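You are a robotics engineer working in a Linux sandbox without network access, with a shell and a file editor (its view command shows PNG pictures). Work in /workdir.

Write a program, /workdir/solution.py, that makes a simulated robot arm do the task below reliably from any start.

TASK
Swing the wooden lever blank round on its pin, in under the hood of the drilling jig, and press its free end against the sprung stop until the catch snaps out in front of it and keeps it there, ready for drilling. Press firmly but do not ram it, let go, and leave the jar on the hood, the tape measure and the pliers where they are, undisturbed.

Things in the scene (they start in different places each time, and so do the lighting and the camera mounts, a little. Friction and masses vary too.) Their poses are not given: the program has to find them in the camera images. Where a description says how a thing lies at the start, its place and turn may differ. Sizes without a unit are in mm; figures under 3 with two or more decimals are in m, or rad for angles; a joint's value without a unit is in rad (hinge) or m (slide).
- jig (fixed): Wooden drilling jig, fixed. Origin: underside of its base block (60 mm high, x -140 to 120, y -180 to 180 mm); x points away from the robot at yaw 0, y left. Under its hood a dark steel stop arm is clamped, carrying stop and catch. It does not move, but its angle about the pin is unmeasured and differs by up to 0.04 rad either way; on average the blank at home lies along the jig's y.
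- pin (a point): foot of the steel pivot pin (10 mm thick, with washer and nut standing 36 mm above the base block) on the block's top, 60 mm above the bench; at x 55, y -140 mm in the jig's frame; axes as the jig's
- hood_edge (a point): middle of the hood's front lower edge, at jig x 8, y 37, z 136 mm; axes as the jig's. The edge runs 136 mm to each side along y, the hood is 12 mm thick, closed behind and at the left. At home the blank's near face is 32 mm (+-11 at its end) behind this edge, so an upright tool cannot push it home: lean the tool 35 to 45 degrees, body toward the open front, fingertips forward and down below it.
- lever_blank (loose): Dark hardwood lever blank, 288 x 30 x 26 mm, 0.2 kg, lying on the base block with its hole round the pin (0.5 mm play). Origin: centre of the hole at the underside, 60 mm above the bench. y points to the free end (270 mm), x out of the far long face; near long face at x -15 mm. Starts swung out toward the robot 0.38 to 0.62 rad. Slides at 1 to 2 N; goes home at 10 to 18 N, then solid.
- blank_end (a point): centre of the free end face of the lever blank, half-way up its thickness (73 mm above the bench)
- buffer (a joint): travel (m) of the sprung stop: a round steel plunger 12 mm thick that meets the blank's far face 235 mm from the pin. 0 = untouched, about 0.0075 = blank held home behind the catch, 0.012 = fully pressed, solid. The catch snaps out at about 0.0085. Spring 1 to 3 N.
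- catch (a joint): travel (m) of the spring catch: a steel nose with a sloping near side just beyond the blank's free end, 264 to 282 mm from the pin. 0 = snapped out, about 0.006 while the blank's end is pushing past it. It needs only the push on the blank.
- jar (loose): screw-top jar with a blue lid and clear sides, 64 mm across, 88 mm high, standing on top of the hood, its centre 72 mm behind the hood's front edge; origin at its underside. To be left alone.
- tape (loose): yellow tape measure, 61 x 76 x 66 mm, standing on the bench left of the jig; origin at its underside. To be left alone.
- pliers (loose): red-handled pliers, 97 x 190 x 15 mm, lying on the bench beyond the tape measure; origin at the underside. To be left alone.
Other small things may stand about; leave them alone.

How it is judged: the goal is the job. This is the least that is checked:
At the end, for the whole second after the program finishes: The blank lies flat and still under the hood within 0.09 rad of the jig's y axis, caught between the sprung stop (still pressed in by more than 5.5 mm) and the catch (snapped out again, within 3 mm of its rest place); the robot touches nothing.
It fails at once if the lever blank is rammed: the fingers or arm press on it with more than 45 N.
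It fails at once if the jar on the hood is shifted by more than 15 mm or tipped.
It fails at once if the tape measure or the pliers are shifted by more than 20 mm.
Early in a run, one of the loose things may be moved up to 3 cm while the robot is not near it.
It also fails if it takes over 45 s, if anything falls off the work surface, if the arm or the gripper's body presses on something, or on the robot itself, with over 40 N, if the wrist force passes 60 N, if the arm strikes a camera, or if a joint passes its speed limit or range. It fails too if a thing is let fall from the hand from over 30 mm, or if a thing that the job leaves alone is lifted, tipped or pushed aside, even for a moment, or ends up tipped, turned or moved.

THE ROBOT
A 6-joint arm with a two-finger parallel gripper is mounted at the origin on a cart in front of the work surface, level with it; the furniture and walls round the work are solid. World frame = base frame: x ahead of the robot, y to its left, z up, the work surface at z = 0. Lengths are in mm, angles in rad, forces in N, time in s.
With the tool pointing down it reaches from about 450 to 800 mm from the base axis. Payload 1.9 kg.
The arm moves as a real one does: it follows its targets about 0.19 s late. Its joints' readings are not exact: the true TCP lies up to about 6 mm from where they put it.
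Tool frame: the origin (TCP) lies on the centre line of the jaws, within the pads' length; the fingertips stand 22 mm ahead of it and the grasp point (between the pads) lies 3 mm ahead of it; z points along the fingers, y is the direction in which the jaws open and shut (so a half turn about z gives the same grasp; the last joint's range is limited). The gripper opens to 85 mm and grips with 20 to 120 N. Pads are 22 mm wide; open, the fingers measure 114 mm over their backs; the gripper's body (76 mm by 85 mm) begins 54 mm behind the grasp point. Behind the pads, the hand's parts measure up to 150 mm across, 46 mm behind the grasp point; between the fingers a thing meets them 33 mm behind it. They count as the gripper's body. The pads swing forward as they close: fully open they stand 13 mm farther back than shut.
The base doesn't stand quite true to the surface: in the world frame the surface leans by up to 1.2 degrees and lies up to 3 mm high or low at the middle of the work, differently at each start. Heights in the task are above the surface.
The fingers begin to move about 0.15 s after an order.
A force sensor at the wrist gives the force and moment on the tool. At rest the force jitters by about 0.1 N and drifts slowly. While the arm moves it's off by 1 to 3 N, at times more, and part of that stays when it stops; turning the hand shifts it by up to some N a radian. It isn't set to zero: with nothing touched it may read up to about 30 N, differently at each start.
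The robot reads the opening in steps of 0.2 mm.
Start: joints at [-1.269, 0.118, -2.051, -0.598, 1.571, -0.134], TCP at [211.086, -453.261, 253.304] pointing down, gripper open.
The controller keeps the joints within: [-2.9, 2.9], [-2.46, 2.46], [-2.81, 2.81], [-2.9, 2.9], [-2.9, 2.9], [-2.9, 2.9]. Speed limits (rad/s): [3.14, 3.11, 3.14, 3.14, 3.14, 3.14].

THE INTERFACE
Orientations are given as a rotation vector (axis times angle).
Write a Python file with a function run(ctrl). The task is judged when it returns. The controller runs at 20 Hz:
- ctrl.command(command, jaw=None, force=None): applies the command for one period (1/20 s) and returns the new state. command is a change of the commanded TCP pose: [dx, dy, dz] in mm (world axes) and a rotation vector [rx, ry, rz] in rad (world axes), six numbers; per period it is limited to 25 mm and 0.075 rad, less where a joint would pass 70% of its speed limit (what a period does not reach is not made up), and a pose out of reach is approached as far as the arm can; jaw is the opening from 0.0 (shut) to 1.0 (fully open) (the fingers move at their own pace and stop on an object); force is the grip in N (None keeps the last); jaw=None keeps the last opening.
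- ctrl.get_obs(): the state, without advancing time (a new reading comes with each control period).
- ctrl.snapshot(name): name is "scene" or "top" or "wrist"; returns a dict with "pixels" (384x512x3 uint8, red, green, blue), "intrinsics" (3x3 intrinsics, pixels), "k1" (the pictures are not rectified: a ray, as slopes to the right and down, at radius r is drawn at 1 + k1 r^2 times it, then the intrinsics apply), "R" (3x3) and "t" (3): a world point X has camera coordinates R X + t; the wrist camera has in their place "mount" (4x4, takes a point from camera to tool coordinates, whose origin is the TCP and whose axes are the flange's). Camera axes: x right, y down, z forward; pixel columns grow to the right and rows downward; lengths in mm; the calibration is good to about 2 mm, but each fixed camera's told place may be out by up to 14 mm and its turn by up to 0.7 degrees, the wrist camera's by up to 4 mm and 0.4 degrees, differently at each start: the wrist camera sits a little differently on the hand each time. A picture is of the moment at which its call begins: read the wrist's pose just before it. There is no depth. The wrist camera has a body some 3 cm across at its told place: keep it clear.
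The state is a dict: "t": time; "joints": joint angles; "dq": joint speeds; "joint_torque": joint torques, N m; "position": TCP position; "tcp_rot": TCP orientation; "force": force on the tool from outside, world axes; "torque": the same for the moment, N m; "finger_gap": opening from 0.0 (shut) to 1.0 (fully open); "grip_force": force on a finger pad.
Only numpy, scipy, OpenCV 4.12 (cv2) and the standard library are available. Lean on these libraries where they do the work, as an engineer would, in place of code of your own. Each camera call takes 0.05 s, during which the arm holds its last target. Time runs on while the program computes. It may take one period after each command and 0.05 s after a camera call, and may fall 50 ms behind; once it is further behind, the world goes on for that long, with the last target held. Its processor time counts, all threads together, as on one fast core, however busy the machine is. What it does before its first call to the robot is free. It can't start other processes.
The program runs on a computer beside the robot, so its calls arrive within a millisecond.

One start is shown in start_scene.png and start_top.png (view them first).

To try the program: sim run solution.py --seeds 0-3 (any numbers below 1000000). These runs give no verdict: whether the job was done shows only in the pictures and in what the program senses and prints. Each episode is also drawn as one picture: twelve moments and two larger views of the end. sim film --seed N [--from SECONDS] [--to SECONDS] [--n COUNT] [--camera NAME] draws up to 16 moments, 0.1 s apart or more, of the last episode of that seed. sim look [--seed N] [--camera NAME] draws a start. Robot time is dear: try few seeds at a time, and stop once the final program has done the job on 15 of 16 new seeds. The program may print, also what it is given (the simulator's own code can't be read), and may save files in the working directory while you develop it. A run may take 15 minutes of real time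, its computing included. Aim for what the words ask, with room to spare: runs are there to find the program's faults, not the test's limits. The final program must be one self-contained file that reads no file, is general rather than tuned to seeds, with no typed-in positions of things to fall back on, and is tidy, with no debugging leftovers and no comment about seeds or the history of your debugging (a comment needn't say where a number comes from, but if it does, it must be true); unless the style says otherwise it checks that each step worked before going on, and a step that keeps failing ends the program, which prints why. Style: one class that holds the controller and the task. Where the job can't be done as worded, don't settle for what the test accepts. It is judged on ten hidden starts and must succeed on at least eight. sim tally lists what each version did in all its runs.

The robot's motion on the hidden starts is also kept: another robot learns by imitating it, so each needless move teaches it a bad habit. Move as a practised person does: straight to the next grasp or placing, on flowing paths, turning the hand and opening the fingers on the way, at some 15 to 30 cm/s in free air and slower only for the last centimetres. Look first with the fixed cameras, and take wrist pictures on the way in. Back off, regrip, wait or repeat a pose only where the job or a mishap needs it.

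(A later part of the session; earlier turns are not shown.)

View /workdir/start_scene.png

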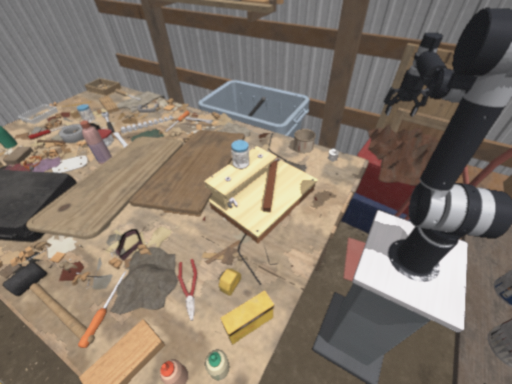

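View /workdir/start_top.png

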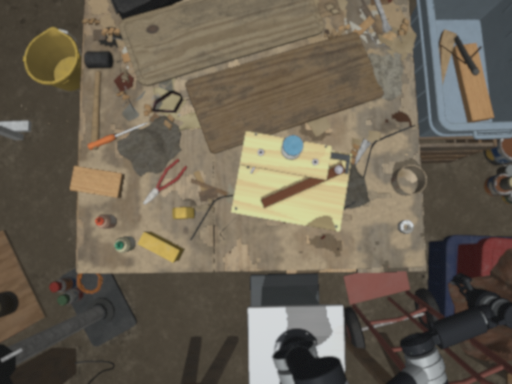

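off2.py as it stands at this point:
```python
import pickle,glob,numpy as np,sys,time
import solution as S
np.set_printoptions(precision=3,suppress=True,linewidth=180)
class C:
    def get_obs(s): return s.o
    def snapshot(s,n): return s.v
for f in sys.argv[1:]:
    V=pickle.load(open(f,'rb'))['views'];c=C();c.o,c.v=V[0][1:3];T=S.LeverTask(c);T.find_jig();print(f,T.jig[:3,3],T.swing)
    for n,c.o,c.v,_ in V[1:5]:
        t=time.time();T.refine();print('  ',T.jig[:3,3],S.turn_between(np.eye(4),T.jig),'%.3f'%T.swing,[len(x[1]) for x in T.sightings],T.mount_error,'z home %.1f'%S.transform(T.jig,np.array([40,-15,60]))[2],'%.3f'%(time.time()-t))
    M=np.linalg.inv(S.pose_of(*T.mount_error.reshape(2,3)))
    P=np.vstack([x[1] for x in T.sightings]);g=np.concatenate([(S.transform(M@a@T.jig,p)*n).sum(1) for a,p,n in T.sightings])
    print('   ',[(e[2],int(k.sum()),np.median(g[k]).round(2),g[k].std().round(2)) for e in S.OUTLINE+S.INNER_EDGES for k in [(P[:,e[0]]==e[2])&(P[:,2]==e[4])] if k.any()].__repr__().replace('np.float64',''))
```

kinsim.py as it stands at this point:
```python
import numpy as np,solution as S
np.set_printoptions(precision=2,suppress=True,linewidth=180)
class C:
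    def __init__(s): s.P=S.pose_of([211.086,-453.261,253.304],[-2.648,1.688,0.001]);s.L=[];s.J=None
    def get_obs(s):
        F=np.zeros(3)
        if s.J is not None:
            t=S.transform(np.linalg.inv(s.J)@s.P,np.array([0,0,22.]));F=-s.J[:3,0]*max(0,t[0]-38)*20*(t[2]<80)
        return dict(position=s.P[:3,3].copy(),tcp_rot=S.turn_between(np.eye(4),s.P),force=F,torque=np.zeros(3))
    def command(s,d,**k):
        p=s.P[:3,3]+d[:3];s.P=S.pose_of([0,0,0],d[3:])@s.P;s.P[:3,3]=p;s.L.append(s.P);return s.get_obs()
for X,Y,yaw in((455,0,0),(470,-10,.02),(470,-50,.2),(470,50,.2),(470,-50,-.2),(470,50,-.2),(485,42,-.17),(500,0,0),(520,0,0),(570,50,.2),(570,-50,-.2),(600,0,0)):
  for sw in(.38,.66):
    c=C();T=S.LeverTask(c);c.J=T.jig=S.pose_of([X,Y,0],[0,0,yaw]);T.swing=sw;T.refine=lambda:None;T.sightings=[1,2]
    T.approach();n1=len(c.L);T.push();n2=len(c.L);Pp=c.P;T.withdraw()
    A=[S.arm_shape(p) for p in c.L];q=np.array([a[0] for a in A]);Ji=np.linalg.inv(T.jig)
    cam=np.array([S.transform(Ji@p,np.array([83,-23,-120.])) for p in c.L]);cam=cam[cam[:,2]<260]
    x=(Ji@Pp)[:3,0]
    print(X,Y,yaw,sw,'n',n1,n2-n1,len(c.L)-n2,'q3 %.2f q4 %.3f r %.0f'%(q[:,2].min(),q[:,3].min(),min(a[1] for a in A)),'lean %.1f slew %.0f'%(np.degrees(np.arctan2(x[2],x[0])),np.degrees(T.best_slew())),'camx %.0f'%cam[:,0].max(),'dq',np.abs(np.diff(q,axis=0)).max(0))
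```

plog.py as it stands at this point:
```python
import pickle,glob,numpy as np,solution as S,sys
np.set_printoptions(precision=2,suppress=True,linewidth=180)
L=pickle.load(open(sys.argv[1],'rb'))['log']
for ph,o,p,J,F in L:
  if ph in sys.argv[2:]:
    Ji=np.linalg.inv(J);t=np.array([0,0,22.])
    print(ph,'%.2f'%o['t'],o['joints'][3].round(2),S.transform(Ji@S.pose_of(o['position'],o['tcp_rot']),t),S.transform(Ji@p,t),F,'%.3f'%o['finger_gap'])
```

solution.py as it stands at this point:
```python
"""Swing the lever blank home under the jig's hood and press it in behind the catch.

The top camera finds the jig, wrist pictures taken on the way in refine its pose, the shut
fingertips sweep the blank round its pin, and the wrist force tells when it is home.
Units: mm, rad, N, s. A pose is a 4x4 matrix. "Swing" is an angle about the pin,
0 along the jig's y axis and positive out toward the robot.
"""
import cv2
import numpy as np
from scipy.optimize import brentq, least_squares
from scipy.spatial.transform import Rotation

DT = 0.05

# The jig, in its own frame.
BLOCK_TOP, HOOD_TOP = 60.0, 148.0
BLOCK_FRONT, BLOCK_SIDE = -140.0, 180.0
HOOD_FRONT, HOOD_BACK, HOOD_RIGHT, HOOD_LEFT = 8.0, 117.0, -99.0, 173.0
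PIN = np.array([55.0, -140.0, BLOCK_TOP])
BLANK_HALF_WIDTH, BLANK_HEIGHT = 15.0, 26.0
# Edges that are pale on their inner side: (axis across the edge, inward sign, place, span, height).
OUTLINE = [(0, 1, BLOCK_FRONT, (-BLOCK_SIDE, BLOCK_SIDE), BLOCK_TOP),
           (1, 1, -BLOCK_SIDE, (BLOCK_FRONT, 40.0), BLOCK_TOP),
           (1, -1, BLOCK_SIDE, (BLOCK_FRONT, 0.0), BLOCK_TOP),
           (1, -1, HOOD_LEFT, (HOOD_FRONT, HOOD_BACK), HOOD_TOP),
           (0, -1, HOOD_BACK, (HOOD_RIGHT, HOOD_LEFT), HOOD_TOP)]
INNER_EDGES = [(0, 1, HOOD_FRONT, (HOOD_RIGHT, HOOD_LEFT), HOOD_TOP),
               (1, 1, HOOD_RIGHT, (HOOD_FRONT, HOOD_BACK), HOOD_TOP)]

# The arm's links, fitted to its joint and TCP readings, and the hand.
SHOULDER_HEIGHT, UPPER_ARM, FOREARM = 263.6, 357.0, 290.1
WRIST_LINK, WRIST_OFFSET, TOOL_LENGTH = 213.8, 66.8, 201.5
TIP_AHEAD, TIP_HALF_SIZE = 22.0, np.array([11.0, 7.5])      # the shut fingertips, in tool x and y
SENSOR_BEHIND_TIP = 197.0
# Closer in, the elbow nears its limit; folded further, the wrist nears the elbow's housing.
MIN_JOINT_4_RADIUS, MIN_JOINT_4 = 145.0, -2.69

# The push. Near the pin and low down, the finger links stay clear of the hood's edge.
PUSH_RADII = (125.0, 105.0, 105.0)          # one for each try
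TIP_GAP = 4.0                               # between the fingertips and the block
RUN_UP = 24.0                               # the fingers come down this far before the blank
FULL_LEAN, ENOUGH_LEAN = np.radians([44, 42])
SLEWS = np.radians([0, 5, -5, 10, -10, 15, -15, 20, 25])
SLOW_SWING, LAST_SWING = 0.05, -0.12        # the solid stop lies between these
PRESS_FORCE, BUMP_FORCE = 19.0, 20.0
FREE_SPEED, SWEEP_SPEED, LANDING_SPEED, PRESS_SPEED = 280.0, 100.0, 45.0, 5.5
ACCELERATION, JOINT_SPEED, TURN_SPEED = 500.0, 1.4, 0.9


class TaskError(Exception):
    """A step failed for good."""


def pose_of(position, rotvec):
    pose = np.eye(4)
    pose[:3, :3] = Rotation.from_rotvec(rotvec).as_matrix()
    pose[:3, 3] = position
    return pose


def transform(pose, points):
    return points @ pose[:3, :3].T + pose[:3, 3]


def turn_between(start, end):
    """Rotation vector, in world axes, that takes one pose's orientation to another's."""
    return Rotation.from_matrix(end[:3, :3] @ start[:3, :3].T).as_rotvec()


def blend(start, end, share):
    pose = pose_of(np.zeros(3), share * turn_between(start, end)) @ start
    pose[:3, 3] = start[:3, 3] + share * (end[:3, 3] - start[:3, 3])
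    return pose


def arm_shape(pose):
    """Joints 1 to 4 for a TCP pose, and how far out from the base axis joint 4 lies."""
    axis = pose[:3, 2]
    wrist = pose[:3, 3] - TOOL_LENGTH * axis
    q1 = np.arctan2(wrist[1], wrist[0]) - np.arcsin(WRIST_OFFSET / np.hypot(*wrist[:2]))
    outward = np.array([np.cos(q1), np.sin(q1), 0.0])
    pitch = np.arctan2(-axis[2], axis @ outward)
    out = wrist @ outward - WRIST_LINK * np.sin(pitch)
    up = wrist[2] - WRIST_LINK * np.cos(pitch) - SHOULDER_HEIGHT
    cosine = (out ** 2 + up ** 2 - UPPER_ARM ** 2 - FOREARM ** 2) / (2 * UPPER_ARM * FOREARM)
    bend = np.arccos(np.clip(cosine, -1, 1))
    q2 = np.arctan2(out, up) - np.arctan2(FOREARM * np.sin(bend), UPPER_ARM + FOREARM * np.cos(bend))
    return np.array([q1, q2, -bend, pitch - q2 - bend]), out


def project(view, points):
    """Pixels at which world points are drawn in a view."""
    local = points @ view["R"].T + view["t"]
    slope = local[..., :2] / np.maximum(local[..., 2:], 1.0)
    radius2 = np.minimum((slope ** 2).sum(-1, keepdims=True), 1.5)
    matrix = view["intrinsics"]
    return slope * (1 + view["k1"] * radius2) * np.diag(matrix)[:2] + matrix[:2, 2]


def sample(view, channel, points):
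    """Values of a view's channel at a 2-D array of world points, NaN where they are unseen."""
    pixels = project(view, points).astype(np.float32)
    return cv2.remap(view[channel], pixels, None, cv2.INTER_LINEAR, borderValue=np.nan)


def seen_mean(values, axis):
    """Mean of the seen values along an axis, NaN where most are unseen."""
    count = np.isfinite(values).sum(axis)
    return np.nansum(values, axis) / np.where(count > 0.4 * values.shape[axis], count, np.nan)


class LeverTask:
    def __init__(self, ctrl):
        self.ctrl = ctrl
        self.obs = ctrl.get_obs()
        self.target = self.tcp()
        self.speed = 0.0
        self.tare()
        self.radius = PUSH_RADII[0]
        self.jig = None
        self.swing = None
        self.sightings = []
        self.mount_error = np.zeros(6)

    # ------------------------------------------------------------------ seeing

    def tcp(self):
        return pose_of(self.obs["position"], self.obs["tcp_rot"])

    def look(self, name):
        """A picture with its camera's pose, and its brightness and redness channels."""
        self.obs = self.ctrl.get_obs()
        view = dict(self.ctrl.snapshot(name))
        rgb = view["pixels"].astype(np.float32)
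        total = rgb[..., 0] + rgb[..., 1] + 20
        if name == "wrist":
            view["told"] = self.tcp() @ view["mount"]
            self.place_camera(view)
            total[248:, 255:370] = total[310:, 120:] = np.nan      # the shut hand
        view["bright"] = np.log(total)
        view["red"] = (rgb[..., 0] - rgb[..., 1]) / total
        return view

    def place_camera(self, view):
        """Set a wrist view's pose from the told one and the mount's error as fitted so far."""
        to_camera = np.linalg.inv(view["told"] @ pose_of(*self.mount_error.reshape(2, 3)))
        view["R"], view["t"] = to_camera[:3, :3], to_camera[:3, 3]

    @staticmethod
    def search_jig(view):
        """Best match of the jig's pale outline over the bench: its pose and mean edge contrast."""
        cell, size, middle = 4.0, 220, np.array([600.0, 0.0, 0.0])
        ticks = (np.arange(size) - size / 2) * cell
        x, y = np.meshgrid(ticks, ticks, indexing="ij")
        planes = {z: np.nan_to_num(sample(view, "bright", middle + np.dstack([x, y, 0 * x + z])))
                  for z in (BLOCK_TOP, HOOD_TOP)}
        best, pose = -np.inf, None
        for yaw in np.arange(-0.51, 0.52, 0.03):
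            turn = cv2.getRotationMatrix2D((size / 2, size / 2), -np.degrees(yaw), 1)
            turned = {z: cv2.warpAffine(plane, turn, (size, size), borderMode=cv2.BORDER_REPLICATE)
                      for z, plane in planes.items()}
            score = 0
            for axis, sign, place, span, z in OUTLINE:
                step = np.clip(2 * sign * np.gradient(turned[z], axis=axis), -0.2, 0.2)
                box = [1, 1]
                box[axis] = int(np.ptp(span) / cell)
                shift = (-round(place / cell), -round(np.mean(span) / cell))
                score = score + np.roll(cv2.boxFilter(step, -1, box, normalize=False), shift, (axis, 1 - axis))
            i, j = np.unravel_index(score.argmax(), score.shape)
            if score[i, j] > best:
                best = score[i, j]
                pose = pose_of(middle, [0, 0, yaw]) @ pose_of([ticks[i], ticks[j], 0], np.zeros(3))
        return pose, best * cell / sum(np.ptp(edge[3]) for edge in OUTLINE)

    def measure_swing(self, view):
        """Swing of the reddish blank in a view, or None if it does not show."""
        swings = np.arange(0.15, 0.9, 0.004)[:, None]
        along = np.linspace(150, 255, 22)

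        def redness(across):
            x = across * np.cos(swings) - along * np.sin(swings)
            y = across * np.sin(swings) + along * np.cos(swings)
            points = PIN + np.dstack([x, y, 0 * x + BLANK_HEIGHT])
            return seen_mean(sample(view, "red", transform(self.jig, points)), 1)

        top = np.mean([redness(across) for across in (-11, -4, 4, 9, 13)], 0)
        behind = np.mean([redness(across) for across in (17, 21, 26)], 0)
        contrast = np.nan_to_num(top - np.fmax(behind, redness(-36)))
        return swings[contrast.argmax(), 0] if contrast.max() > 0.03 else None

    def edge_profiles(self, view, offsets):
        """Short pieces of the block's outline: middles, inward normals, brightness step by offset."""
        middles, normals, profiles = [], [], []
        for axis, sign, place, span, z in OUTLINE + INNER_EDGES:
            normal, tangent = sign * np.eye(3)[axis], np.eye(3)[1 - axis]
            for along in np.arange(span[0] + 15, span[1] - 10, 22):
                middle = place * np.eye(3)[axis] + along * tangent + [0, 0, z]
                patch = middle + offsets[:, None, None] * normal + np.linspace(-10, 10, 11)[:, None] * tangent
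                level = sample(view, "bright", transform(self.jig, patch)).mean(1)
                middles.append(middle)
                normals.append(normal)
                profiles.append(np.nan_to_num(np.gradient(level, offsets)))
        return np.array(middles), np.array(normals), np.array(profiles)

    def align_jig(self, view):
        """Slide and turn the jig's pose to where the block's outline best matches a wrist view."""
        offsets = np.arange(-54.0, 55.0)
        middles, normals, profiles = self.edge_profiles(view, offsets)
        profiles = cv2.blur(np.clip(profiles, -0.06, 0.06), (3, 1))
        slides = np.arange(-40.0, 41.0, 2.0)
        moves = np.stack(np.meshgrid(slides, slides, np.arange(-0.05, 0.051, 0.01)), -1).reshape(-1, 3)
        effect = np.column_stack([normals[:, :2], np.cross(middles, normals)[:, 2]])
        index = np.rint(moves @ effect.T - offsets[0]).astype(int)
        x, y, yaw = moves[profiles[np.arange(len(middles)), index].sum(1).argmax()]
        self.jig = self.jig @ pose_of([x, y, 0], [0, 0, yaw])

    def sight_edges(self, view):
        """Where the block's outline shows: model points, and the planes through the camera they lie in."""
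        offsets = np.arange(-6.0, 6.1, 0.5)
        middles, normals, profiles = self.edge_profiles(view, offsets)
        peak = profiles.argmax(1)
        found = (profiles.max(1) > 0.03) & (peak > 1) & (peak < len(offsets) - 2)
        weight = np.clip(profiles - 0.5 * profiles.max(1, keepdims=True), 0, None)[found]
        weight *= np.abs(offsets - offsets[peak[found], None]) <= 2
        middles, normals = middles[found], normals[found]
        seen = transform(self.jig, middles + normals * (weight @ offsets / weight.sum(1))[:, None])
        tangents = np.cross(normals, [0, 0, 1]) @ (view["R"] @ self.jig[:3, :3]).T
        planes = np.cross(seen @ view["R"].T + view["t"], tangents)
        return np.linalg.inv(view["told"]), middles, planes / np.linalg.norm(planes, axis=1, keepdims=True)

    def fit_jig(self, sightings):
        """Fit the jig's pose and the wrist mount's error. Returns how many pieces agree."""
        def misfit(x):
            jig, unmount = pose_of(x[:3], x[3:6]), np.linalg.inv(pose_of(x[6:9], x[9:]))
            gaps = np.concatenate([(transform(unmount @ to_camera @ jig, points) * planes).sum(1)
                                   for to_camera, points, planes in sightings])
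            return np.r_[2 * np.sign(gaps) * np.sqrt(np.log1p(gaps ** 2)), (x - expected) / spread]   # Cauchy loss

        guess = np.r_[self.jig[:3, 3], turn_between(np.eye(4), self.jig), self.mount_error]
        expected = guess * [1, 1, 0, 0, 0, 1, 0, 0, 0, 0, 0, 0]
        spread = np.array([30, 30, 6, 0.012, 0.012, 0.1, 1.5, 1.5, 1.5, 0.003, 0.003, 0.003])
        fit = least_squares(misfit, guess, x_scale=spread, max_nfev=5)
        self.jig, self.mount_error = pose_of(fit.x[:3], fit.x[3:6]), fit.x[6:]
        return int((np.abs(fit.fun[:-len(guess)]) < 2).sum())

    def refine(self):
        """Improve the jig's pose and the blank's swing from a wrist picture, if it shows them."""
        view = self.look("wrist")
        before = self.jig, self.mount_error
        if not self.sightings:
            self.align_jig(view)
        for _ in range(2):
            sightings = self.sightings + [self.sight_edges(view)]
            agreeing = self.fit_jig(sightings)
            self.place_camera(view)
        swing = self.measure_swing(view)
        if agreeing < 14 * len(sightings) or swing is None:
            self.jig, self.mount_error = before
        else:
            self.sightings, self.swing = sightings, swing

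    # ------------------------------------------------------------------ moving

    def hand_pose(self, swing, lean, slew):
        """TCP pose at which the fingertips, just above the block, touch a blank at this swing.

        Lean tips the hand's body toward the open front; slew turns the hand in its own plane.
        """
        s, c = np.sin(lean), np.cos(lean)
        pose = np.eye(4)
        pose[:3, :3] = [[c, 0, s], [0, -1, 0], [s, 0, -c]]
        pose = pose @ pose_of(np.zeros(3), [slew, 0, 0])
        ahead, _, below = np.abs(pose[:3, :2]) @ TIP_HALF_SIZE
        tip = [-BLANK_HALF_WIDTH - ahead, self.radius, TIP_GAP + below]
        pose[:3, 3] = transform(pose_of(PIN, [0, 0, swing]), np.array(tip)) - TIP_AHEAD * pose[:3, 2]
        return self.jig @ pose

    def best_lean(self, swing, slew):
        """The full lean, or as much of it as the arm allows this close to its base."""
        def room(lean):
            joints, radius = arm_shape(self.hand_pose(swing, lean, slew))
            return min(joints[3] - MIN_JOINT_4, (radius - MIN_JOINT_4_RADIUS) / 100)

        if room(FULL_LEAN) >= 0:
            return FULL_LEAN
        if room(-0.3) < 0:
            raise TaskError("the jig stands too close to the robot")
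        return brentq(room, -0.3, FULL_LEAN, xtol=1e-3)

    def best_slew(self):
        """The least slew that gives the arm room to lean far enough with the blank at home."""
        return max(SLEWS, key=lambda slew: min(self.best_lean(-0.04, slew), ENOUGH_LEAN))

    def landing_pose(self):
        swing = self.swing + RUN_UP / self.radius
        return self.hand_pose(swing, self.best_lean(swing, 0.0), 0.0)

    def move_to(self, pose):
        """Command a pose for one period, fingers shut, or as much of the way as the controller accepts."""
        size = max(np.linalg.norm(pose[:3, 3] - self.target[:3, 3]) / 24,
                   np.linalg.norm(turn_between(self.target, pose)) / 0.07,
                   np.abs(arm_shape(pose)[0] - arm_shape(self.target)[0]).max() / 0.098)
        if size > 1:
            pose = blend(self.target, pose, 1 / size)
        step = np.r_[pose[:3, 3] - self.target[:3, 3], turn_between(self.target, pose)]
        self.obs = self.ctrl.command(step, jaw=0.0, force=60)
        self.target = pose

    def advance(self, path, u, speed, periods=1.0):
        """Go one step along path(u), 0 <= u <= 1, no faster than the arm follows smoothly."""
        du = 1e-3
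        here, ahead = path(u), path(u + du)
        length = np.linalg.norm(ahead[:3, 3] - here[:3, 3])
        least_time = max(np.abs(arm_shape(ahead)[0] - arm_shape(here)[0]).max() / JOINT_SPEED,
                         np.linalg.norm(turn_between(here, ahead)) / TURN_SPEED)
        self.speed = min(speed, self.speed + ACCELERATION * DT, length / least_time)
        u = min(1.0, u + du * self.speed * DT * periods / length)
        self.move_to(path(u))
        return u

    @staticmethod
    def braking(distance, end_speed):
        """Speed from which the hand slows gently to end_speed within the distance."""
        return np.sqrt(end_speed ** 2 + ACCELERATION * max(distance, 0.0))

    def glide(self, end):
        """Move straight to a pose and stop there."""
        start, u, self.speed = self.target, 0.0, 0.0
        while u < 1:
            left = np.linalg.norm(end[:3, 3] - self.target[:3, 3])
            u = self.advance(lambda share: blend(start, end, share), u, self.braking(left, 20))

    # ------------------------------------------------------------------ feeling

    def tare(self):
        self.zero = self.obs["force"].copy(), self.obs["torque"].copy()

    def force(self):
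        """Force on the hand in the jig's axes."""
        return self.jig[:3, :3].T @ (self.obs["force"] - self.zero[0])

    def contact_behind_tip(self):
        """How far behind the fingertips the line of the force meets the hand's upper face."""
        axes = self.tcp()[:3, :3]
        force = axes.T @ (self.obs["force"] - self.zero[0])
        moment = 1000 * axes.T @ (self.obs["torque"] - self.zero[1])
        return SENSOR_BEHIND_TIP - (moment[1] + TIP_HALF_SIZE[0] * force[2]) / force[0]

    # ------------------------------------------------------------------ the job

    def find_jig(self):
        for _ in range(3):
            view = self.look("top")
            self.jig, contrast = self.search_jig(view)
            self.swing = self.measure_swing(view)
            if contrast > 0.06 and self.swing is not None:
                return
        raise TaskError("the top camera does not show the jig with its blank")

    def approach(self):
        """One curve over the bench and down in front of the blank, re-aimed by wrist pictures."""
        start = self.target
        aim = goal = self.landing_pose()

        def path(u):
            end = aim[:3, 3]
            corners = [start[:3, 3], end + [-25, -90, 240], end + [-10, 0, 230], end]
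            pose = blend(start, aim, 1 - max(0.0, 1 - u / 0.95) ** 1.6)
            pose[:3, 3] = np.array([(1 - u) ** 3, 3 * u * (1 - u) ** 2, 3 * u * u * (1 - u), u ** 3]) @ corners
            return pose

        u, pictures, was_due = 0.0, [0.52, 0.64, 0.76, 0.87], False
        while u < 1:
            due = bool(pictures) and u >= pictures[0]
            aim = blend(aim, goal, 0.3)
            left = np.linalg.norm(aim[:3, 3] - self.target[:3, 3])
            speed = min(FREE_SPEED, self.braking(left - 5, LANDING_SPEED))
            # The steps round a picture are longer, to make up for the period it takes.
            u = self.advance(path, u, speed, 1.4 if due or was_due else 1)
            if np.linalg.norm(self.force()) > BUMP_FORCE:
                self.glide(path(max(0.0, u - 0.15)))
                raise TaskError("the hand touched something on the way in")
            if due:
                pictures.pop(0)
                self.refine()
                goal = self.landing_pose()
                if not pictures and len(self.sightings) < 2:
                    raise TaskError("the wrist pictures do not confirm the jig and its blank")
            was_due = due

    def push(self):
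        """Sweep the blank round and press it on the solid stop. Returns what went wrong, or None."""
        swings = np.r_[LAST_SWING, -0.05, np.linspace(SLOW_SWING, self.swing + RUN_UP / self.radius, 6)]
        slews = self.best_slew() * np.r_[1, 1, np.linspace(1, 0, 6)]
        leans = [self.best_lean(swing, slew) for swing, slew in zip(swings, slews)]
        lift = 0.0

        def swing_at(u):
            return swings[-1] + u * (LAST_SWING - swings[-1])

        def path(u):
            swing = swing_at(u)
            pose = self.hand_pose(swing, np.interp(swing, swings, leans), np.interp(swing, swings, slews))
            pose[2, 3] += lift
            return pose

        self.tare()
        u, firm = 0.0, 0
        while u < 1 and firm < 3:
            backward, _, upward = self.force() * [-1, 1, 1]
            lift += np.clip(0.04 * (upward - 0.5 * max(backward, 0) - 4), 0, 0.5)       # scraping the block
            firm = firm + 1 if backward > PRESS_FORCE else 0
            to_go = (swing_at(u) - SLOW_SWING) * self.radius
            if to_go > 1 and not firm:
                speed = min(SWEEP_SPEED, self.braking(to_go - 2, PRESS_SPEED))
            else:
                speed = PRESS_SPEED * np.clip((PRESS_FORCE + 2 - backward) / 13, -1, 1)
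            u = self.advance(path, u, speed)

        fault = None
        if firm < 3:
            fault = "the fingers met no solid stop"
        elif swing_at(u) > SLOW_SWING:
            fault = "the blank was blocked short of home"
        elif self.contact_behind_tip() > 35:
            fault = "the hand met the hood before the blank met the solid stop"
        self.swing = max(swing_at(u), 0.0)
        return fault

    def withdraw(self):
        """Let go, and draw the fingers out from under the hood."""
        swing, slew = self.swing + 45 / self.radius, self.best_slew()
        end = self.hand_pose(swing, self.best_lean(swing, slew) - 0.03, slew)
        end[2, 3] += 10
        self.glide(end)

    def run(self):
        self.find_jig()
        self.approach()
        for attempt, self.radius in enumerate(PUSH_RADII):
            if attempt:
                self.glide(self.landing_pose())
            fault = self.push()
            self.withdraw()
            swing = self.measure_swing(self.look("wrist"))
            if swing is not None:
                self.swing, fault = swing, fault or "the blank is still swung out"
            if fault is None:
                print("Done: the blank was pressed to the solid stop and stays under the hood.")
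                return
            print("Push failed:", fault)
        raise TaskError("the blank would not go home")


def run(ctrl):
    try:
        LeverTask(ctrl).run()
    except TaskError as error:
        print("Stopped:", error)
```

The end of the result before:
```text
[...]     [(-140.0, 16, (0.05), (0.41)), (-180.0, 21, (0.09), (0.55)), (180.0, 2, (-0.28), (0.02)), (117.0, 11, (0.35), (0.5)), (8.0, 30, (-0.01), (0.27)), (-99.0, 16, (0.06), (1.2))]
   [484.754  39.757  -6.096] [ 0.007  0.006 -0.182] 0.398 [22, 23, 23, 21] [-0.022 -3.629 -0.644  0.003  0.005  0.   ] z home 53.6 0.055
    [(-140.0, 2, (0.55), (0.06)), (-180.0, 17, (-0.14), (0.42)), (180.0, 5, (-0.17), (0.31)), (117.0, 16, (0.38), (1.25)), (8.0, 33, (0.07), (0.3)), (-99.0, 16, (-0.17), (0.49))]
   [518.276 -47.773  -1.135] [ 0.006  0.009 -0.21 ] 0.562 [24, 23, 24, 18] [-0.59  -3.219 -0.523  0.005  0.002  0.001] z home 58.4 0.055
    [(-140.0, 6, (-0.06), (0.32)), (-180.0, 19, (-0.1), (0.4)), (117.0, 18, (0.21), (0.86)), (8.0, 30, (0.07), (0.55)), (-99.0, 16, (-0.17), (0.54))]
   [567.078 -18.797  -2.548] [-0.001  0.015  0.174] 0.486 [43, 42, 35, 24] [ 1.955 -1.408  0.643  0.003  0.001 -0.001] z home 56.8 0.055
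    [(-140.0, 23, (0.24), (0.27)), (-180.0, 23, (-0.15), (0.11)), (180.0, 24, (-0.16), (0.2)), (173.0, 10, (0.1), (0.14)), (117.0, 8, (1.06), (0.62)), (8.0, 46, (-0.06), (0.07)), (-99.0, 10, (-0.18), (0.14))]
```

```bash
cd /workdir; sed -i "s/= 8.0, 11..., -99/= 8.0, 115.0, -99/" solution.py; python3 - <<'E'
s=open('solution.py').read()
def rep(a,b):
    global s
    assert s.count(a)==1,a
    s=s.replace(a,b)
rep("np.arange(-40.0, 41.0, 2.0)","np.arange(-39.0, 40.0, 3.0)")
rep("np.arange(-0.05, 0.051, 0.01)","np.arange(-0.048, 0.05, 0.012)")
rep('''            self.align_jig(view)
        for _ in range(2):
            sightings = self.sightings + [self.sight_edges(view)]
            agreeing = self.fit_jig(sightings)
            self.place_camera(view)
''','''            self.align_jig(view)
            self.fit_jig([self.sight_edges(view)])
        sightings = self.sightings + [self.sight_edges(view)]
        agreeing = self.fit_jig(sightings)
        self.place_camera(view)
''')
rep("end + [-25, -90, 240], end + [-10, 0, 230]","end + [-25, -45, 250], end + [-10, 5, 245]")
rep("[0.52, 0.64, 0.76, 0.87]","[0.55, 0.66, 0.77, 0.87]")
open('solution.py','w').write(s)
E
python3 off2.py d/r*.pkl | awk 'NR%6==5||NR%6==2'; python3 kinsim.py | head -14
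cat solution.py devtail.py t2.py > dev.py; sim run dev.py --seeds 0,2,3; python3 plog.py d/r464_-16.pkl push out
```

```text
   [466.957  -8.814  -3.735] [ 0.011 -0.02   0.023] 0.422 [27] [-0.012  0.012 -0.233 -0.001  0.001  0.   ] z home 56.9 0.082
   [467.766  -9.656  -3.804] [ 0.008 -0.02   0.022] 0.422 [27, 26, 27, 16] [-0.068 -0.344 -0.289  0.001  0.002  0.   ] z home 56.9 0.032
   [482.603  43.746  -4.065] [ 0.011 -0.005 -0.18 ] 0.402 [22] [-0.014  0.001 -0.254 -0.     0.001  0.   ] z home 55.9 0.075
   [485.385  40.738  -4.814] [ 0.009 -0.006 -0.179] 0.406 [22, 22, 24, 20] [-0.057 -2.762 -0.506  0.002  0.004  0.001] z home 55.3 0.031
   [514.696 -44.596   1.091] [ 0.013  0.004 -0.209] 0.566 [24] [ 0.004  0.002  0.068  0.001  0.001 -0.   ] z home 60.7 0.076
   [517.089 -46.766   0.72 ] [ 0.011 -0.    -0.206] 0.562 [24, 23, 23, 17] [-0.118 -1.715 -0.09   0.003  0.002  0.001] z home 60.5 0.030
   [565.566 -15.705  -1.314] [0.002 0.01  0.175] 0.490 [43] [-0.005 -0.01  -0.081  0.001 -0.    -0.   ] z home 58.3 0.075
   [567.138 -18.814  -2.349] [-0.001  0.014  0.174] 0.486 [43, 42, 35, 24] [ 1.607 -1.587  0.57   0.002  0.002 -0.   ] z home 57.1 0.031
455 0 0 0.38 n 59 82 14 q3 -2.75 q4 -2.694 r 133 lean 43.4 slew 25 camx 4 dq [0.03 0.09 0.04 0.1 ]
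455 0 0 0.66 n 56 87 14 q3 -2.74 q4 -2.695 r 137 lean 43.4 slew 25 camx 4 dq [0.03 0.09 0.04 0.1 ]
470 -10 0.02 0.38 n 61 79 14 q3 -2.75 q4 -2.692 r 134 lean 43.8 slew 20 camx 1 dq [0.03 0.1  0.03 0.1 ]
470 -10 0.02 0.66 n 57 86 14 q3 -2.75 q4 -2.693 r 138 lean 43.8 slew 20 camx 1 dq [0.03 0.09 0.04 0.1 ]
470 -50 0.2 0.38 n 60 76 14 q3 -2.73 q4 -2.691 r 144 lean 43.3 slew 5 camx 1 dq [0.03 0.1  0.03 0.1 ]
470 -50 0.2 0.66 n 58 83 14 q3 -2.75 q4 -2.693 r 140 lean 43.3 slew 5 camx 1 dq [0.02 0.1  0.03 0.1 ]
470 50 0.2 0.38 n 65 78 14 q3 -2.75 q4 -2.692 r 124 lean 43.2 slew 15 camx 1 dq [0.03 0.09 0.03 0.1 ]
470 50 0.2 0.66 n 61 85 14 q3 -2.75 q4 -2.692 r 130 lean 43.2 slew 15 camx 1 dq [0.03 0.09 0.03 0.1 ]
470 -50 -0.2 0.38 n 59 81 14 q3 -2.75 q4 -2.693 r 138 lean 42.1 slew 25 camx 8 dq [0.03 0.1  0.03 0.1 ]
470 -50 -0.2 0.66 n 54 87 14 q3 -2.75 q4 -2.694 r 140 lean 42.1 slew 25 camx 8 dq [0.03 0.09 0.04 0.1 ]
470 50 -0.2 0.38 n 64 79 14 q3 -2.75 q4 -2.692 r 119 lean 43.1 slew -15 camx 10 dq [0.04 0.09 0.03 0.1 ]
470 50 -0.2 0.66 n 59 87 14 q3 -2.74 q4 -2.692 r 125 lean 43.1 slew -15 camx 10 dq [0.04 0.09 0.04 0.1 ]
485 42 -0.17 0.38 n 65 79 14 q3 -2.74 q4 -2.692 r 123 lean 44.0 slew -15 camx 8 dq [0.04 0.1  0.03 0.1 ]
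485 42 -0.17 0.66 n 61 86 14 q3 -2.75 q4 -2.693 r 128 lean 44.0 slew -15 camx 8 dq [0.04 0.09 0.03 0.1 ]
seed 0: ran (14.8 s)
  peaks (forces smoothed over 0.04 s; joint_speed as a share of its limit): {'wrist_N': 30.5, 'joint_speed': 0.46}
  printed:
    top [521.82  -40.594   0.   ] 0.5540000000000004
    refine t=1.80 [514.892 -44.913   0.465] [ 0.015  0.001 -0.201] swing 0.562 28 [28] [ 0.002  0.001  0.029  0.     0.001 -0.   ] 0.058
    refine t=2.00 [516.271 -45.89    0.441] [ 0.014 -0.    -0.201] swing 0.562 58 [28, 30] [-0.138 -0.883 -0.086  0.002  0.001  0.001] 0.044
    refine t=2.30 [516.616 -46.285   0.45 ] [ 0.013  0.    -0.202] swing 0.562 80 [28, 30, 24] [-0.179 -1.214 -0.097  0.002  0.002  0.001] 0.026
    refine t=2.60 [517.102 -46.38    0.562] [ 0.012 -0.001 -0.202] swing 0.566 96 [28, 30, 24, 17] [-0.437 -1.286 -0.211  0.003  0.002  0.001] 0.024
    push 3.25-6.50 None tip [ 33.978 -14.699  71.498] lean 42.9 slew 0 behind -12 [-28.556  -2.471   6.279] q4min -2.691
    Done: the blank was pressed to the solid stop and stays under the hood.
    probe [ 0.    0.   -0.25] 29 [ 29.17  -14.894  65.956] [-3.424 -0.505  4.537]
      low corner at touch -1.6
    probe [0.   0.   0.35] 49 [ 29.075 -14.606  88.242] [ 0.078 -0.094  0.176]
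seed 2: ran (15.4 s)
  peaks (forces smoothed over 0.04 s; joint_speed as a share of its limit): {'wrist_N': 23.21, 'joint_speed': 0.45}
  printed:
    top [494.04   48.378   0.   ] 0.39000000000000024
    refine t=2.05 [481.967  43.63   -4.95 ] [ 0.011 -0.    -0.176] swing 0.402 27 [29] [-0.017 -0.004 -0.309  0.     0.001 -0.   ] 0.099
    refine t=2.25 [483.972  42.645  -4.51 ] [ 0.011 -0.005 -0.177] swing 0.398 60 [29, 33] [-0.205 -1.169 -0.423  0.002  0.001  0.   ] 0.038
    refine t=2.55 [485.087  41.482  -4.474] [ 0.01  -0.006 -0.177] swing 0.402 87 [29, 33, 27] [-0.227 -2.183 -0.513  0.003  0.002  0.   ] 0.021
    refine t=2.90 [485.107  41.53   -4.51 ] [ 0.011 -0.006 -0.177] swing 0.402 104 [29, 33, 27, 17] [-0.166 -2.274 -0.493  0.002  0.002  0.   ] 0.035
    push 3.55-7.35 None tip [ 36.64  -14.135  73.162] lean 43.3 slew -15 behind 3 [-23.839  -3.238   2.073] q4min -2.691
    Done: the blank was pressed to the solid stop and stays under the hood.
    probe [ 0.    0.   -0.25] 22 [ 31.847 -14.341  69.279] [-0.753  0.214  3.166]
      low corner at touch 0.3
    probe [0.   0.   0.35] 49 [ 31.69  -14.037  89.927] [-0.048 -0.5   -0.129]
seed 3: ran (15.5 s)
  peaks (forces smoothed over 0.04 s; joint_speed as a share of its limit): {'wrist_N': 25.79, 'joint_speed': 0.5}
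  printed:
    top [464.421 -16.074   0.   ] 0.41400000000000026
    refine t=1.80 [467.188  -8.763  -4.192] [ 0.012 -0.021  0.023] swing 0.426 30 [31] [-0.011  0.016 -0.261 -0.001  0.001  0.   ] 0.100
    refine t=2.00 [467.323  -9.705  -4.269] [ 0.01  -0.02   0.024] swing 0.426 63 [31, 33] [ 0.309 -0.302 -0.208 -0.     0.002 -0.   ] 0.043
    refine t=2.25 [467.943 -10.057  -4.353] [ 0.008 -0.019  0.023] swing 0.422 91 [31, 33, 28] [ 0.053 -0.552 -0.288  0.001  0.002  0.   ] 0.022
    refine t=2.55 [468.342 -10.105  -4.211] [ 0.007 -0.02   0.023] swing 0.422 107 [31, 33, 28, 16] [-0.205 -0.548 -0.372  0.002  0.003  0.   ] 0.036
    push 3.25-6.90 None tip [ 36.081 -15.2    73.383] lean 42.2 slew 20 behind -16 [-25.246  -5.002   5.43 ] q4min -2.692
    Done: the blank was pressed to the solid stop and stays under the hood.
    probe [ 0.    0.   -0.25] 33 [ 31.262 -15.396  66.708] [-1.176 -0.342  3.32 ]
      low corner at touch -2.6
    probe [0.   0.   0.35] 49 [ 31.2   -15.002  90.14 ] [-0.236 -0.365 -0.132]
seed 0 drawn, picture: /workdir/pics/film_24_0.png
seed 2 drawn, picture: /workdir/pics/film_24_2.png
seed 3 drawn, picture: /workdir/pics/film_24_3.png
3 run
push 3.30 -2.55 [-38.47 -51.89  75.95] [-34.77 -49.44  68.37] [-0.12  0.06  0.08] 0.000
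push 3.35 -2.56 [-37.69 -51.13  74.32] [-30.72 -45.6   68.84] [-0.67 -0.35 -0.05] 0.000
push 3.40 -2.58 [-35.82 -48.92  73.61] [-26.29 -41.77  69.33] [-0.88  0.21  0.21] 0.000
push 3.45 -2.6 [-33.27 -46.05  73.21] [-21.78 -38.22  69.75] [-1.46  0.75  0.56] 0.000
push 3.50 -2.62 [-30.29 -43.03  72.73] [-17.14 -34.88  70.16] [-1.05  0.05  0.88] 0.000
push 3.55 -2.64 [-26.93 -39.95  72.25] [-12.39 -31.77  70.55] [-1.22  1.71  0.85] 0.000
push 3.60 -2.65 [-23.17 -36.82  71.94] [ -7.56 -28.91  70.91] [-1.22  0.5   1.15] 0.000
push 3.65 -2.66 [-19.11 -33.78  71.82] [ -2.64 -26.28  71.27] [-3.13 -2.31  1.09] -0.000
push 3.70 -2.67 [-14.82 -30.9   71.83] [  2.4  -23.86  71.64] [-0.07  0.04  0.3 ] -0.000
push 3.75 -2.68 [-10.19 -28.    72.16] [  7.51 -21.68  72.  ] [-1.32 -0.02  0.67] -0.000
push 3.80 -2.68 [ -5.37 -25.27  72.6 ] [ 11.93 -20.    72.31] [-0.33  1.05 -0.07] -0.000
push 3.85 -2.69 [ -0.55 -22.8   73.03] [ 15.66 -18.73  72.56] [-1.36 -0.61  0.15] -0.000
push 3.90 -2.69 [  4.07 -20.66  73.41] [ 18.6  -17.82  72.76] [-0.62  0.06  0.54] -0.000
push 3.95 -2.69 [  8.3  -18.86  73.74] [ 20.72 -17.21  72.9 ] [-0.7  -0.14  0.56] -0.000
push 4.00 -2.69 [ 11.94 -17.63  73.9 ] [ 21.96 -16.87  72.98] [-2.71 -2.76  0.76] 0.000
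push 4.05 -2.69 [ 14.87 -16.85  73.91] [ 22.25 -16.79  73.  ] [-5.43 -3.4   0.83] 0.000
push 4.10 -2.69 [ 17.24 -15.93  74.17] [ 22.54 -16.72  73.01] [-1.87 -1.73  0.02] 0.000
push 4.15 -2.69 [ 19.   -15.21  74.44] [ 22.83 -16.64  73.03] [-1.34 -0.81 -0.69] 0.000
push 4.20 -2.69 [ 20.29 -14.95  74.56] [ 23.11 -16.57  73.05] [-0.65 -0.14 -0.41] 0.000
push 4.25 -2.69 [ 21.24 -14.9   74.54] [ 23.4  -16.5   73.07] [-1.8   0.49 -0.22] -0.000
push 4.30 -2.69 [ 21.94 -14.9   74.47] [ 23.69 -16.42  73.09] [-1.96  1.47  0.29] -0.000
push 4.35 -2.69 [ 22.5 -15.   74.4] [ 23.98 -16.35  73.09] [-2.63  1.29  0.19] -0.000
push 4.40 -2.69 [ 22.95 -15.22  74.3 ] [ 24.25 -16.28  73.1 ] [-2.54  1.87  1.02] -0.000
push 4.45 -2.69 [ 23.35 -15.46  74.2 ] [ 24.53 -16.21  73.1 ] [-3.01  2.05  1.31] -0.000
push 4.50 -2.69 [ 23.71 -15.68  74.1 ] [ 24.81 -16.15  73.11] [-2.99  2.18  1.1 ] -0.000
push 4.55 -2.69 [ 24.03 -15.85  74.02] [ 25.09 -16.08  73.11] [-2.9   2.25  1.32] -0.000
push 4.60 -2.69 [ 24.34 -15.96  73.94] [ 25.36 -16.01  73.12] [-2.94  2.2   1.4 ] -0.000
push 4.65 -2.69 [ 24.64 -16.03  73.88] [ 25.64 -15.95  73.12] [-2.9   2.33  1.47] -0.000
push 4.70 -2.69 [ 24.93 -16.12  73.83] [ 25.92 -15.88  73.12] [-2.81  2.13  1.45] -0.000
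push 4.75 -2.69 [ 25.2  -16.23  73.77] [ 26.2  -15.82  73.13] [-2.82  2.25  1.2 ] -0.000
push 4.80 -2.69 [ 25.48 -16.35  73.73] [ 26.47 -15.76  73.13] [-2.91  2.14  0.6 ] -0.000
push 4.85 -2.69 [ 25.75 -16.46  73.69] [ 26.75 -15.69  73.14] [-2.99  2.45  0.53] -0.000
push 4.90 -2.69 [ 26.01 -16.59  73.66] [ 27.03 -15.63  73.14] [-3.07  2.24  0.75] -0.000
push 4.95 -2.69 [ 26.28 -16.72  73.63] [ 27.31 -15.57  73.15] [-3.23  2.19  0.78] -0.000
push 5.00 -2.69 [ 26.54 -16.84  73.6 ] [ 27.59 -15.51  73.15] [-2.92  2.07  0.5 ] -0.000
push 5.05 -2.69 [ 26.82 -16.99  73.67] [ 27.87 -15.45  73.16] [-2.62  1.76  0.06] -0.000
push 5.10 -2.69 [ 27.08 -17.13  73.67] [ 28.14 -15.39  73.16] [-2.64  1.91  0.3 ] -0.000
push 5.15 -2.69 [ 27.35 -17.27  73.66] [ 28.42 -15.33  73.16] [-2.59  2.29  0.44] -0.000
push 5.20 -2.69 [ 27.62 -17.37  73.68] [ 28.7  -15.27  73.17] [-2.7   2.04  0.14] -0.000
push 5.25 -2.69 [ 27.89 -17.38  73.7 ] [ 28.98 -15.21  73.17] [-2.54  1.88  0.18] -0.000
push 5.30 -2.69 [ 28.19 -17.24  73.7 ] [ 29.26 -15.16  73.18] [-2.45  1.4  -0.05] -0.000
push 5.35 -2.69 [ 28.49 -17.04  73.69] [ 29.54 -15.1   73.18] [-2.81  0.42  0.32] -0.000
push 5.40 -2.69 [ 28.78 -16.85  73.68] [ 29.82 -15.04  73.19] [-3.72 -0.35  0.57] -0.000
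push 5.45 -2.69 [ 29.06 -16.67  73.66] [ 30.1  -14.99  73.19] [-3.93 -1.27  0.7 ] 0.000
push 5.50 -2.69 [ 29.35 -16.48  73.65] [ 30.38 -14.93  73.19] [-4.26 -1.6   0.41] 0.000
push 5.55 -2.69 [ 29.64 -16.3   73.64] [ 30.66 -14.88  73.2 ] [-4.14 -2.26  0.33] 0.000
push 5.60 -2.69 [ 29.93 -16.14  73.64] [ 30.94 -14.83  73.2 ] [-4.54 -2.42  0.71] 0.000
push 5.65 -2.69 [ 30.22 -15.99  73.63] [ 31.22 -14.77  73.21] [-4.6  -2.46  0.93] 0.000
push 5.70 -2.69 [ 30.49 -15.85  73.61] [ 31.5  -14.72  73.21] [-5.16 -2.71  0.98] 0.000
push 5.75 -2.69 [ 30.78 -15.77  73.61] [ 31.78 -14.67  73.22] [-5.02 -3.03  1.07] 0.000
push 5.80 -2.69 [ 31.05 -15.73  73.6 ] [ 32.06 -14.62  73.22] [-5.44 -3.2   0.82] 0.000
push 5.85 -2.69 [ 31.32 -15.69  73.59] [ 32.34 -14.57  73.23] [-5.75 -3.12  0.97] 0.000
push 5.90 -2.69 [ 31.59 -15.65  73.58] [ 32.62 -14.52  73.23] [-6.33 -3.03  1.08] 0.000
push 5.95 -2.69 [ 31.86 -15.61  73.57] [ 32.9  -14.47  73.23] [-6.15 -3.24  1.17] 0.000
push 6.00 -2.69 [ 32.13 -15.59  73.56] [ 33.18 -14.42  73.24] [-6.81 -3.33  1.05] 0.000
push 6.05 -2.69 [ 32.4  -15.56  73.56] [ 33.46 -14.37  73.24] [-6.84 -3.44  1.43] 0.000
push 6.10 -2.69 [ 32.67 -15.53  73.55] [ 33.75 -14.33  73.25] [-6.87 -3.42  1.3 ] 0.000
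push 6.15 -2.69 [ 32.95 -15.48  73.55] [ 34.03 -14.28  73.25] [-5.89 -2.37  0.91] 0.000
push 6.20 -2.69 [ 33.23 -15.36  73.57] [ 34.31 -14.23  73.26] [-6.27 -2.76  1.06] 0.000
push 6.25 -2.69 [ 33.52 -15.29  73.57] [ 34.59 -14.19  73.26] [-6.79 -2.63  1.11] 0.000
push 6.30 -2.69 [ 33.79 -15.26  73.56] [ 34.87 -14.14  73.26] [-7.01 -2.78  1.18] 0.000
push 6.35 -2.69 [ 34.05 -15.23  73.55] [ 35.15 -14.1   73.27] [-7.17 -2.48  0.93] 0.000
push 6.40 -2.69 [ 34.32 -15.21  73.54] [ 35.44 -14.06  73.27] [-7.14 -2.58  0.9 ] 0.000
push 6.45 -2.69 [ 34.6  -15.18  73.54] [ 35.72 -14.01  73.28] [-7.59 -2.96  1.23] 0.000
push 6.50 -2.69 [ 34.87 -15.15  73.54] [ 36.   -13.97  73.28] [-7.93 -2.86  1.28] 0.000
push 6.55 -2.69 [ 35.14 -15.12  73.55] [ 36.28 -13.93  73.29] [-8.11 -3.02  0.97] 0.000
push 6.60 -2.69 [ 35.38 -15.1   73.53] [ 36.56 -13.89  73.29] [-11.57  -3.74   2.05] 0.000
push 6.65 -2.69 [ 35.57 -15.13  73.48] [ 36.77 -13.86  73.29] [-14.74  -3.97   2.67] -0.000
push 6.70 -2.69 [ 35.73 -15.15  73.43] [ 36.9  -13.84  73.3 ] [-17.99  -4.29   4.02] -0.000
push 6.75 -2.69 [ 35.86 -15.17  73.44] [ 36.97 -13.83  73.3 ] [-20.4   -4.37   4.05] -0.000
push 6.80 -2.69 [ 35.96 -15.17  73.41] [ 36.98 -13.83  73.3 ] [-22.64  -4.96   4.71] -0.000
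push 6.85 -2.69 [ 36.03 -15.19  73.4 ] [ 36.95 -13.84  73.3 ] [-24.33  -4.87   5.12] -0.000
push 6.90 -2.69 [ 36.08 -15.2   73.38] [ 36.87 -13.85  73.3 ] [-25.25  -5.     5.43] -0.000
out 6.95 -2.69 [ 36.1  -15.2   73.38] [ 35.68 -14.28  73.51] [-25.56  -4.81   5.56] -0.000
out 7.00 -2.69 [ 36.09 -15.2   73.38] [ 33.3  -15.15  73.94] [-25.39  -4.95   5.66] -0.000
out 7.05 -2.69 [ 36.   -15.16  73.35] [ 29.73 -16.46  74.59] [-20.76  -5.53   6.3 ] -0.000
out 7.10 -2.69 [ 35.21 -14.78  73.32] [ 24.96 -18.2   75.46] [-5.59 -4.13  1.76] 0.000
out 7.15 -2.69 [ 33.49 -14.53  73.82] [ 19.   -20.37  76.55] [-2.79 -2.2  -1.87] 0.000
out 7.20 -2.69 [ 30.62 -14.69  74.42] [ 12.78 -22.64  77.69] [-0.25  0.14 -0.01] 0.000
out 7.25 -2.68 [ 26.85 -15.47  75.27] [  7.19 -24.68  78.71] [0.21 0.72 0.34] 0.000
out 7.30 -2.68 [ 22.44 -16.72  76.34] [  2.23 -26.49  79.63] [-0.06  0.09  0.14] 0.000
out 7.35 -2.67 [ 17.76 -18.19  77.58] [ -2.1  -28.07  80.43] [-0.74  0.53  0.97] 0.000
out 7.40 -2.66 [ 13.05 -19.96  78.71] [ -5.78 -29.41  81.11] [-0.83  0.41  0.12] 0.000
out 7.45 -2.65 [  8.49 -21.87  79.66] [ -8.81 -30.51  81.67] [-0.49  0.56  0.98] 0.000
out 7.50 -2.64 [  4.28 -23.55  80.58] [-11.17 -31.37  82.11] [0.51 0.23 0.86] 0.000
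out 7.55 -2.64 [  0.53 -25.    81.41] [-12.69 -31.93  82.39] [-0.13 -0.    0.12] 0.000
```

```bash
cd /workdir; python3 - <<'E'
s=open('solution.py').read()
def rep(a,b):
    global s
    assert s.count(a)==1,a
    s=s.replace(a,b)
rep("if to_go > 1 and not firm:","if to_go > 0.3 and not firm:")
rep("self.braking(to_go - 2, PRESS_SPEED)","self.braking(to_go - 0.6, PRESS_SPEED)")
open('solution.py','w').write(s)
E
cat > t3.py <<'E'
class Dev3(Dev2):
    def hand_pose(s,*a):
        p=super().hand_pose(*a);p[2,3]+=(-5.5 if s.jig[0,3]>540 else 17);return p
def run(ctrl):
    s=Dev3(ctrl)
    try: s.run()
    except TaskError as e: print('ERR',e)
    finally: s.save()
E
cat solution.py devtail.py t3.py > dev.py; sim run dev.py --seeds 1,2 | grep -v refine; python3 plog.py d/r554_3.pkl push | head -30
```

View /workdir/pics/film_24_3.png

```text
seed 1: ran (10.4 s)
  peaks (forces smoothed over 0.04 s; joint_speed as a share of its limit): {'wrist_N': 25.89, 'joint_speed': 0.46}
  printed:
    top [558.498   4.645   0.   ] 0.4940000000000003
    push 3.30-8.35 None tip [ 38.068 -14.415  67.02 ] lean 44.1 slew 0 behind -49 [-22.989  -1.415  12.97 ] q4min -2.633
    Done: the blank was pressed to the solid stop and stays under the hood.
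seed 2: ran (16.15 s)
  peaks (forces smoothed over 0.04 s; joint_speed as a share of its limit): {'wrist_N': 26.93, 'joint_speed': 0.48}
  printed:
    top [494.04   48.378   0.   ] 0.39000000000000024
    push 3.55-6.85 the hand met the hood before the blank met the solid stop tip [ 35.849 -14.074  90.367] lean 43.9 slew -15 behind 66 [-25.532  -3.885   8.625] q4min -2.691
    Push failed: the hand met the hood before the blank met the solid stop
    push 8.05-10.55 the hand met the hood before the blank met the solid stop tip [ 34.319 -34.4    90.217] lean 42.1 slew -15 behind 64 [-26.59   -4.065   2.395] q4min -2.693
    Push failed: the hand met the hood before the blank met the solid stop
    push 11.65-14.15 the hand met the hood before the blank met the solid stop tip [ 34.322 -34.41   90.232] lean 42.1 slew -15 behind 59 [-27.     -3.547   3.675] q4min -2.693
    Push failed: the hand met the hood before the blank met the solid stop
    ERR the blank would not go home
seed 1 drawn, picture: /workdir/pics/film_26_1.png
seed 2 drawn, picture: /workdir/pics/film_26_2.png
2 run
push 5.55 -2.69 [-82.92  19.48  72.58] [-82.48  20.39  72.5 ] [0.28 0.15 0.05] 0.000
push 5.60 -2.69 [-82.88  19.46  72.83] [-80.53  22.04  72.5 ] [ 0.21  0.4  -0.22] 0.000
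push 5.65 -2.69 [-82.91  19.35  72.8 ] [-77.56  24.47  72.5 ] [ 0.25  0.25 -0.61] 0.000
push 5.70 -2.69 [-82.68  19.54  72.84] [-73.54  27.63  72.5 ] [-0.58 -0.2  -0.66] 0.000
push 5.75 -2.69 [-81.05  20.55  73.42] [-68.41  31.45  72.5 ] [-0.14  1.08 -0.49] 0.000
push 5.80 -2.69 [-78.02  22.36  74.15] [-62.53  35.53  72.5 ] [-0.11 -0.09 -0.13] 0.000
push 5.85 -2.69 [-74.07  24.98  74.43] [-56.51  39.42  72.5 ] [-0.36  0.04 -0.11] 0.000
push 5.90 -2.69 [-69.46  28.24  74.42] [-50.35  43.1   72.5 ] [-0.91  0.67 -0.4 ] 0.000
push 5.95 -2.69 [-64.42  31.79  74.44] [-44.08  46.57  72.5 ] [-1.26  0.44 -0.5 ] 0.000
push 6.00 -2.69 [-59.12  35.35  74.28] [-37.69  49.83  72.5 ] [-1.9  -0.93  0.67] -0.000
push 6.05 -2.69 [-53.5   38.87  74.14] [-31.19  52.86  72.5 ] [-0.39 -1.42  1.25] -0.000
push 6.10 -2.68 [-47.6   42.27  74.08] [-24.59  55.68  72.5 ] [-0.82  0.25  0.24] -0.000
push 6.15 -2.68 [-41.48  45.55  74.03] [-17.9   58.27  72.5 ] [-0.21  0.19 -0.28] -0.000
push 6.20 -2.67 [-35.2   48.68  74.01] [-11.12  60.63  72.5 ] [-1.19  0.84  0.35] -0.000
push 6.25 -2.67 [-28.78  51.62  74.  ] [-4.87 62.58 72.5 ] [-0.69  0.91  0.94] -0.000
push 6.30 -2.66 [-22.32  54.34  74.  ] [ 0.76 64.17 72.5 ] [-0.49 -0.28 -0.7 ] -0.000
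push 6.35 -2.65 [-15.97  56.8   74.03] [ 5.77 65.43 72.5 ] [-1.61  0.12 -0.62] -0.000
push 6.40 -2.64 [-9.9  58.98 74.06] [10.12 66.42 72.5 ] [-0.61  1.23  0.54] -0.000
push 6.45 -2.64 [-4.24 60.87 74.09] [13.79 67.19 72.5 ] [-0.5  -0.19 -0.71] -0.000
push 6.50 -2.63 [ 0.86 62.17 73.99] [16.69 67.74 72.5 ] [-2.35 -2.39 -0.43] -0.000
push 6.55 -2.62 [ 5.38 63.21 73.92] [18.9  68.14 72.5 ] [-2.49 -0.97  0.66] -0.000
push 6.60 -2.61 [ 9.39 64.52 73.91] [20.39 68.39 72.5 ] [-1.84 -0.46 -0.57] -0.000
push 6.65 -2.6 [12.73 65.58 73.83] [21.01 68.49 72.5 ] [-1.48 -0.99  0.19] -0.000
push 6.70 -2.6 [15.31 66.36 73.63] [21.3  68.54 72.5 ] [-2.66 -1.52  0.91] -0.000
push 6.75 -2.59 [17.2  66.97 73.4 ] [21.6  68.59 72.5 ] [-1.46 -0.57  0.88] -0.000
push 6.80 -2.59 [18.54 67.43 73.15] [21.89 68.64 72.5 ] [-2.18 -0.12  0.04] -0.000
push 6.85 -2.58 [19.5  67.77 72.9 ] [22.19 68.68 72.5 ] [-1.92 -0.12  0.62] -0.000
push 6.90 -2.58 [20.22 68.   72.68] [22.49 68.73 72.5 ] [-2.06 -0.33  0.82] -0.000
push 6.95 -2.58 [20.78 68.18 72.48] [22.78 68.78 72.5 ] [-2.41 -0.03  1.12] -0.000
push 7.00 -2.58 [21.26 68.32 72.32] [23.08 68.82 72.5 ] [-2.18 -0.2   1.13] -0.000
```

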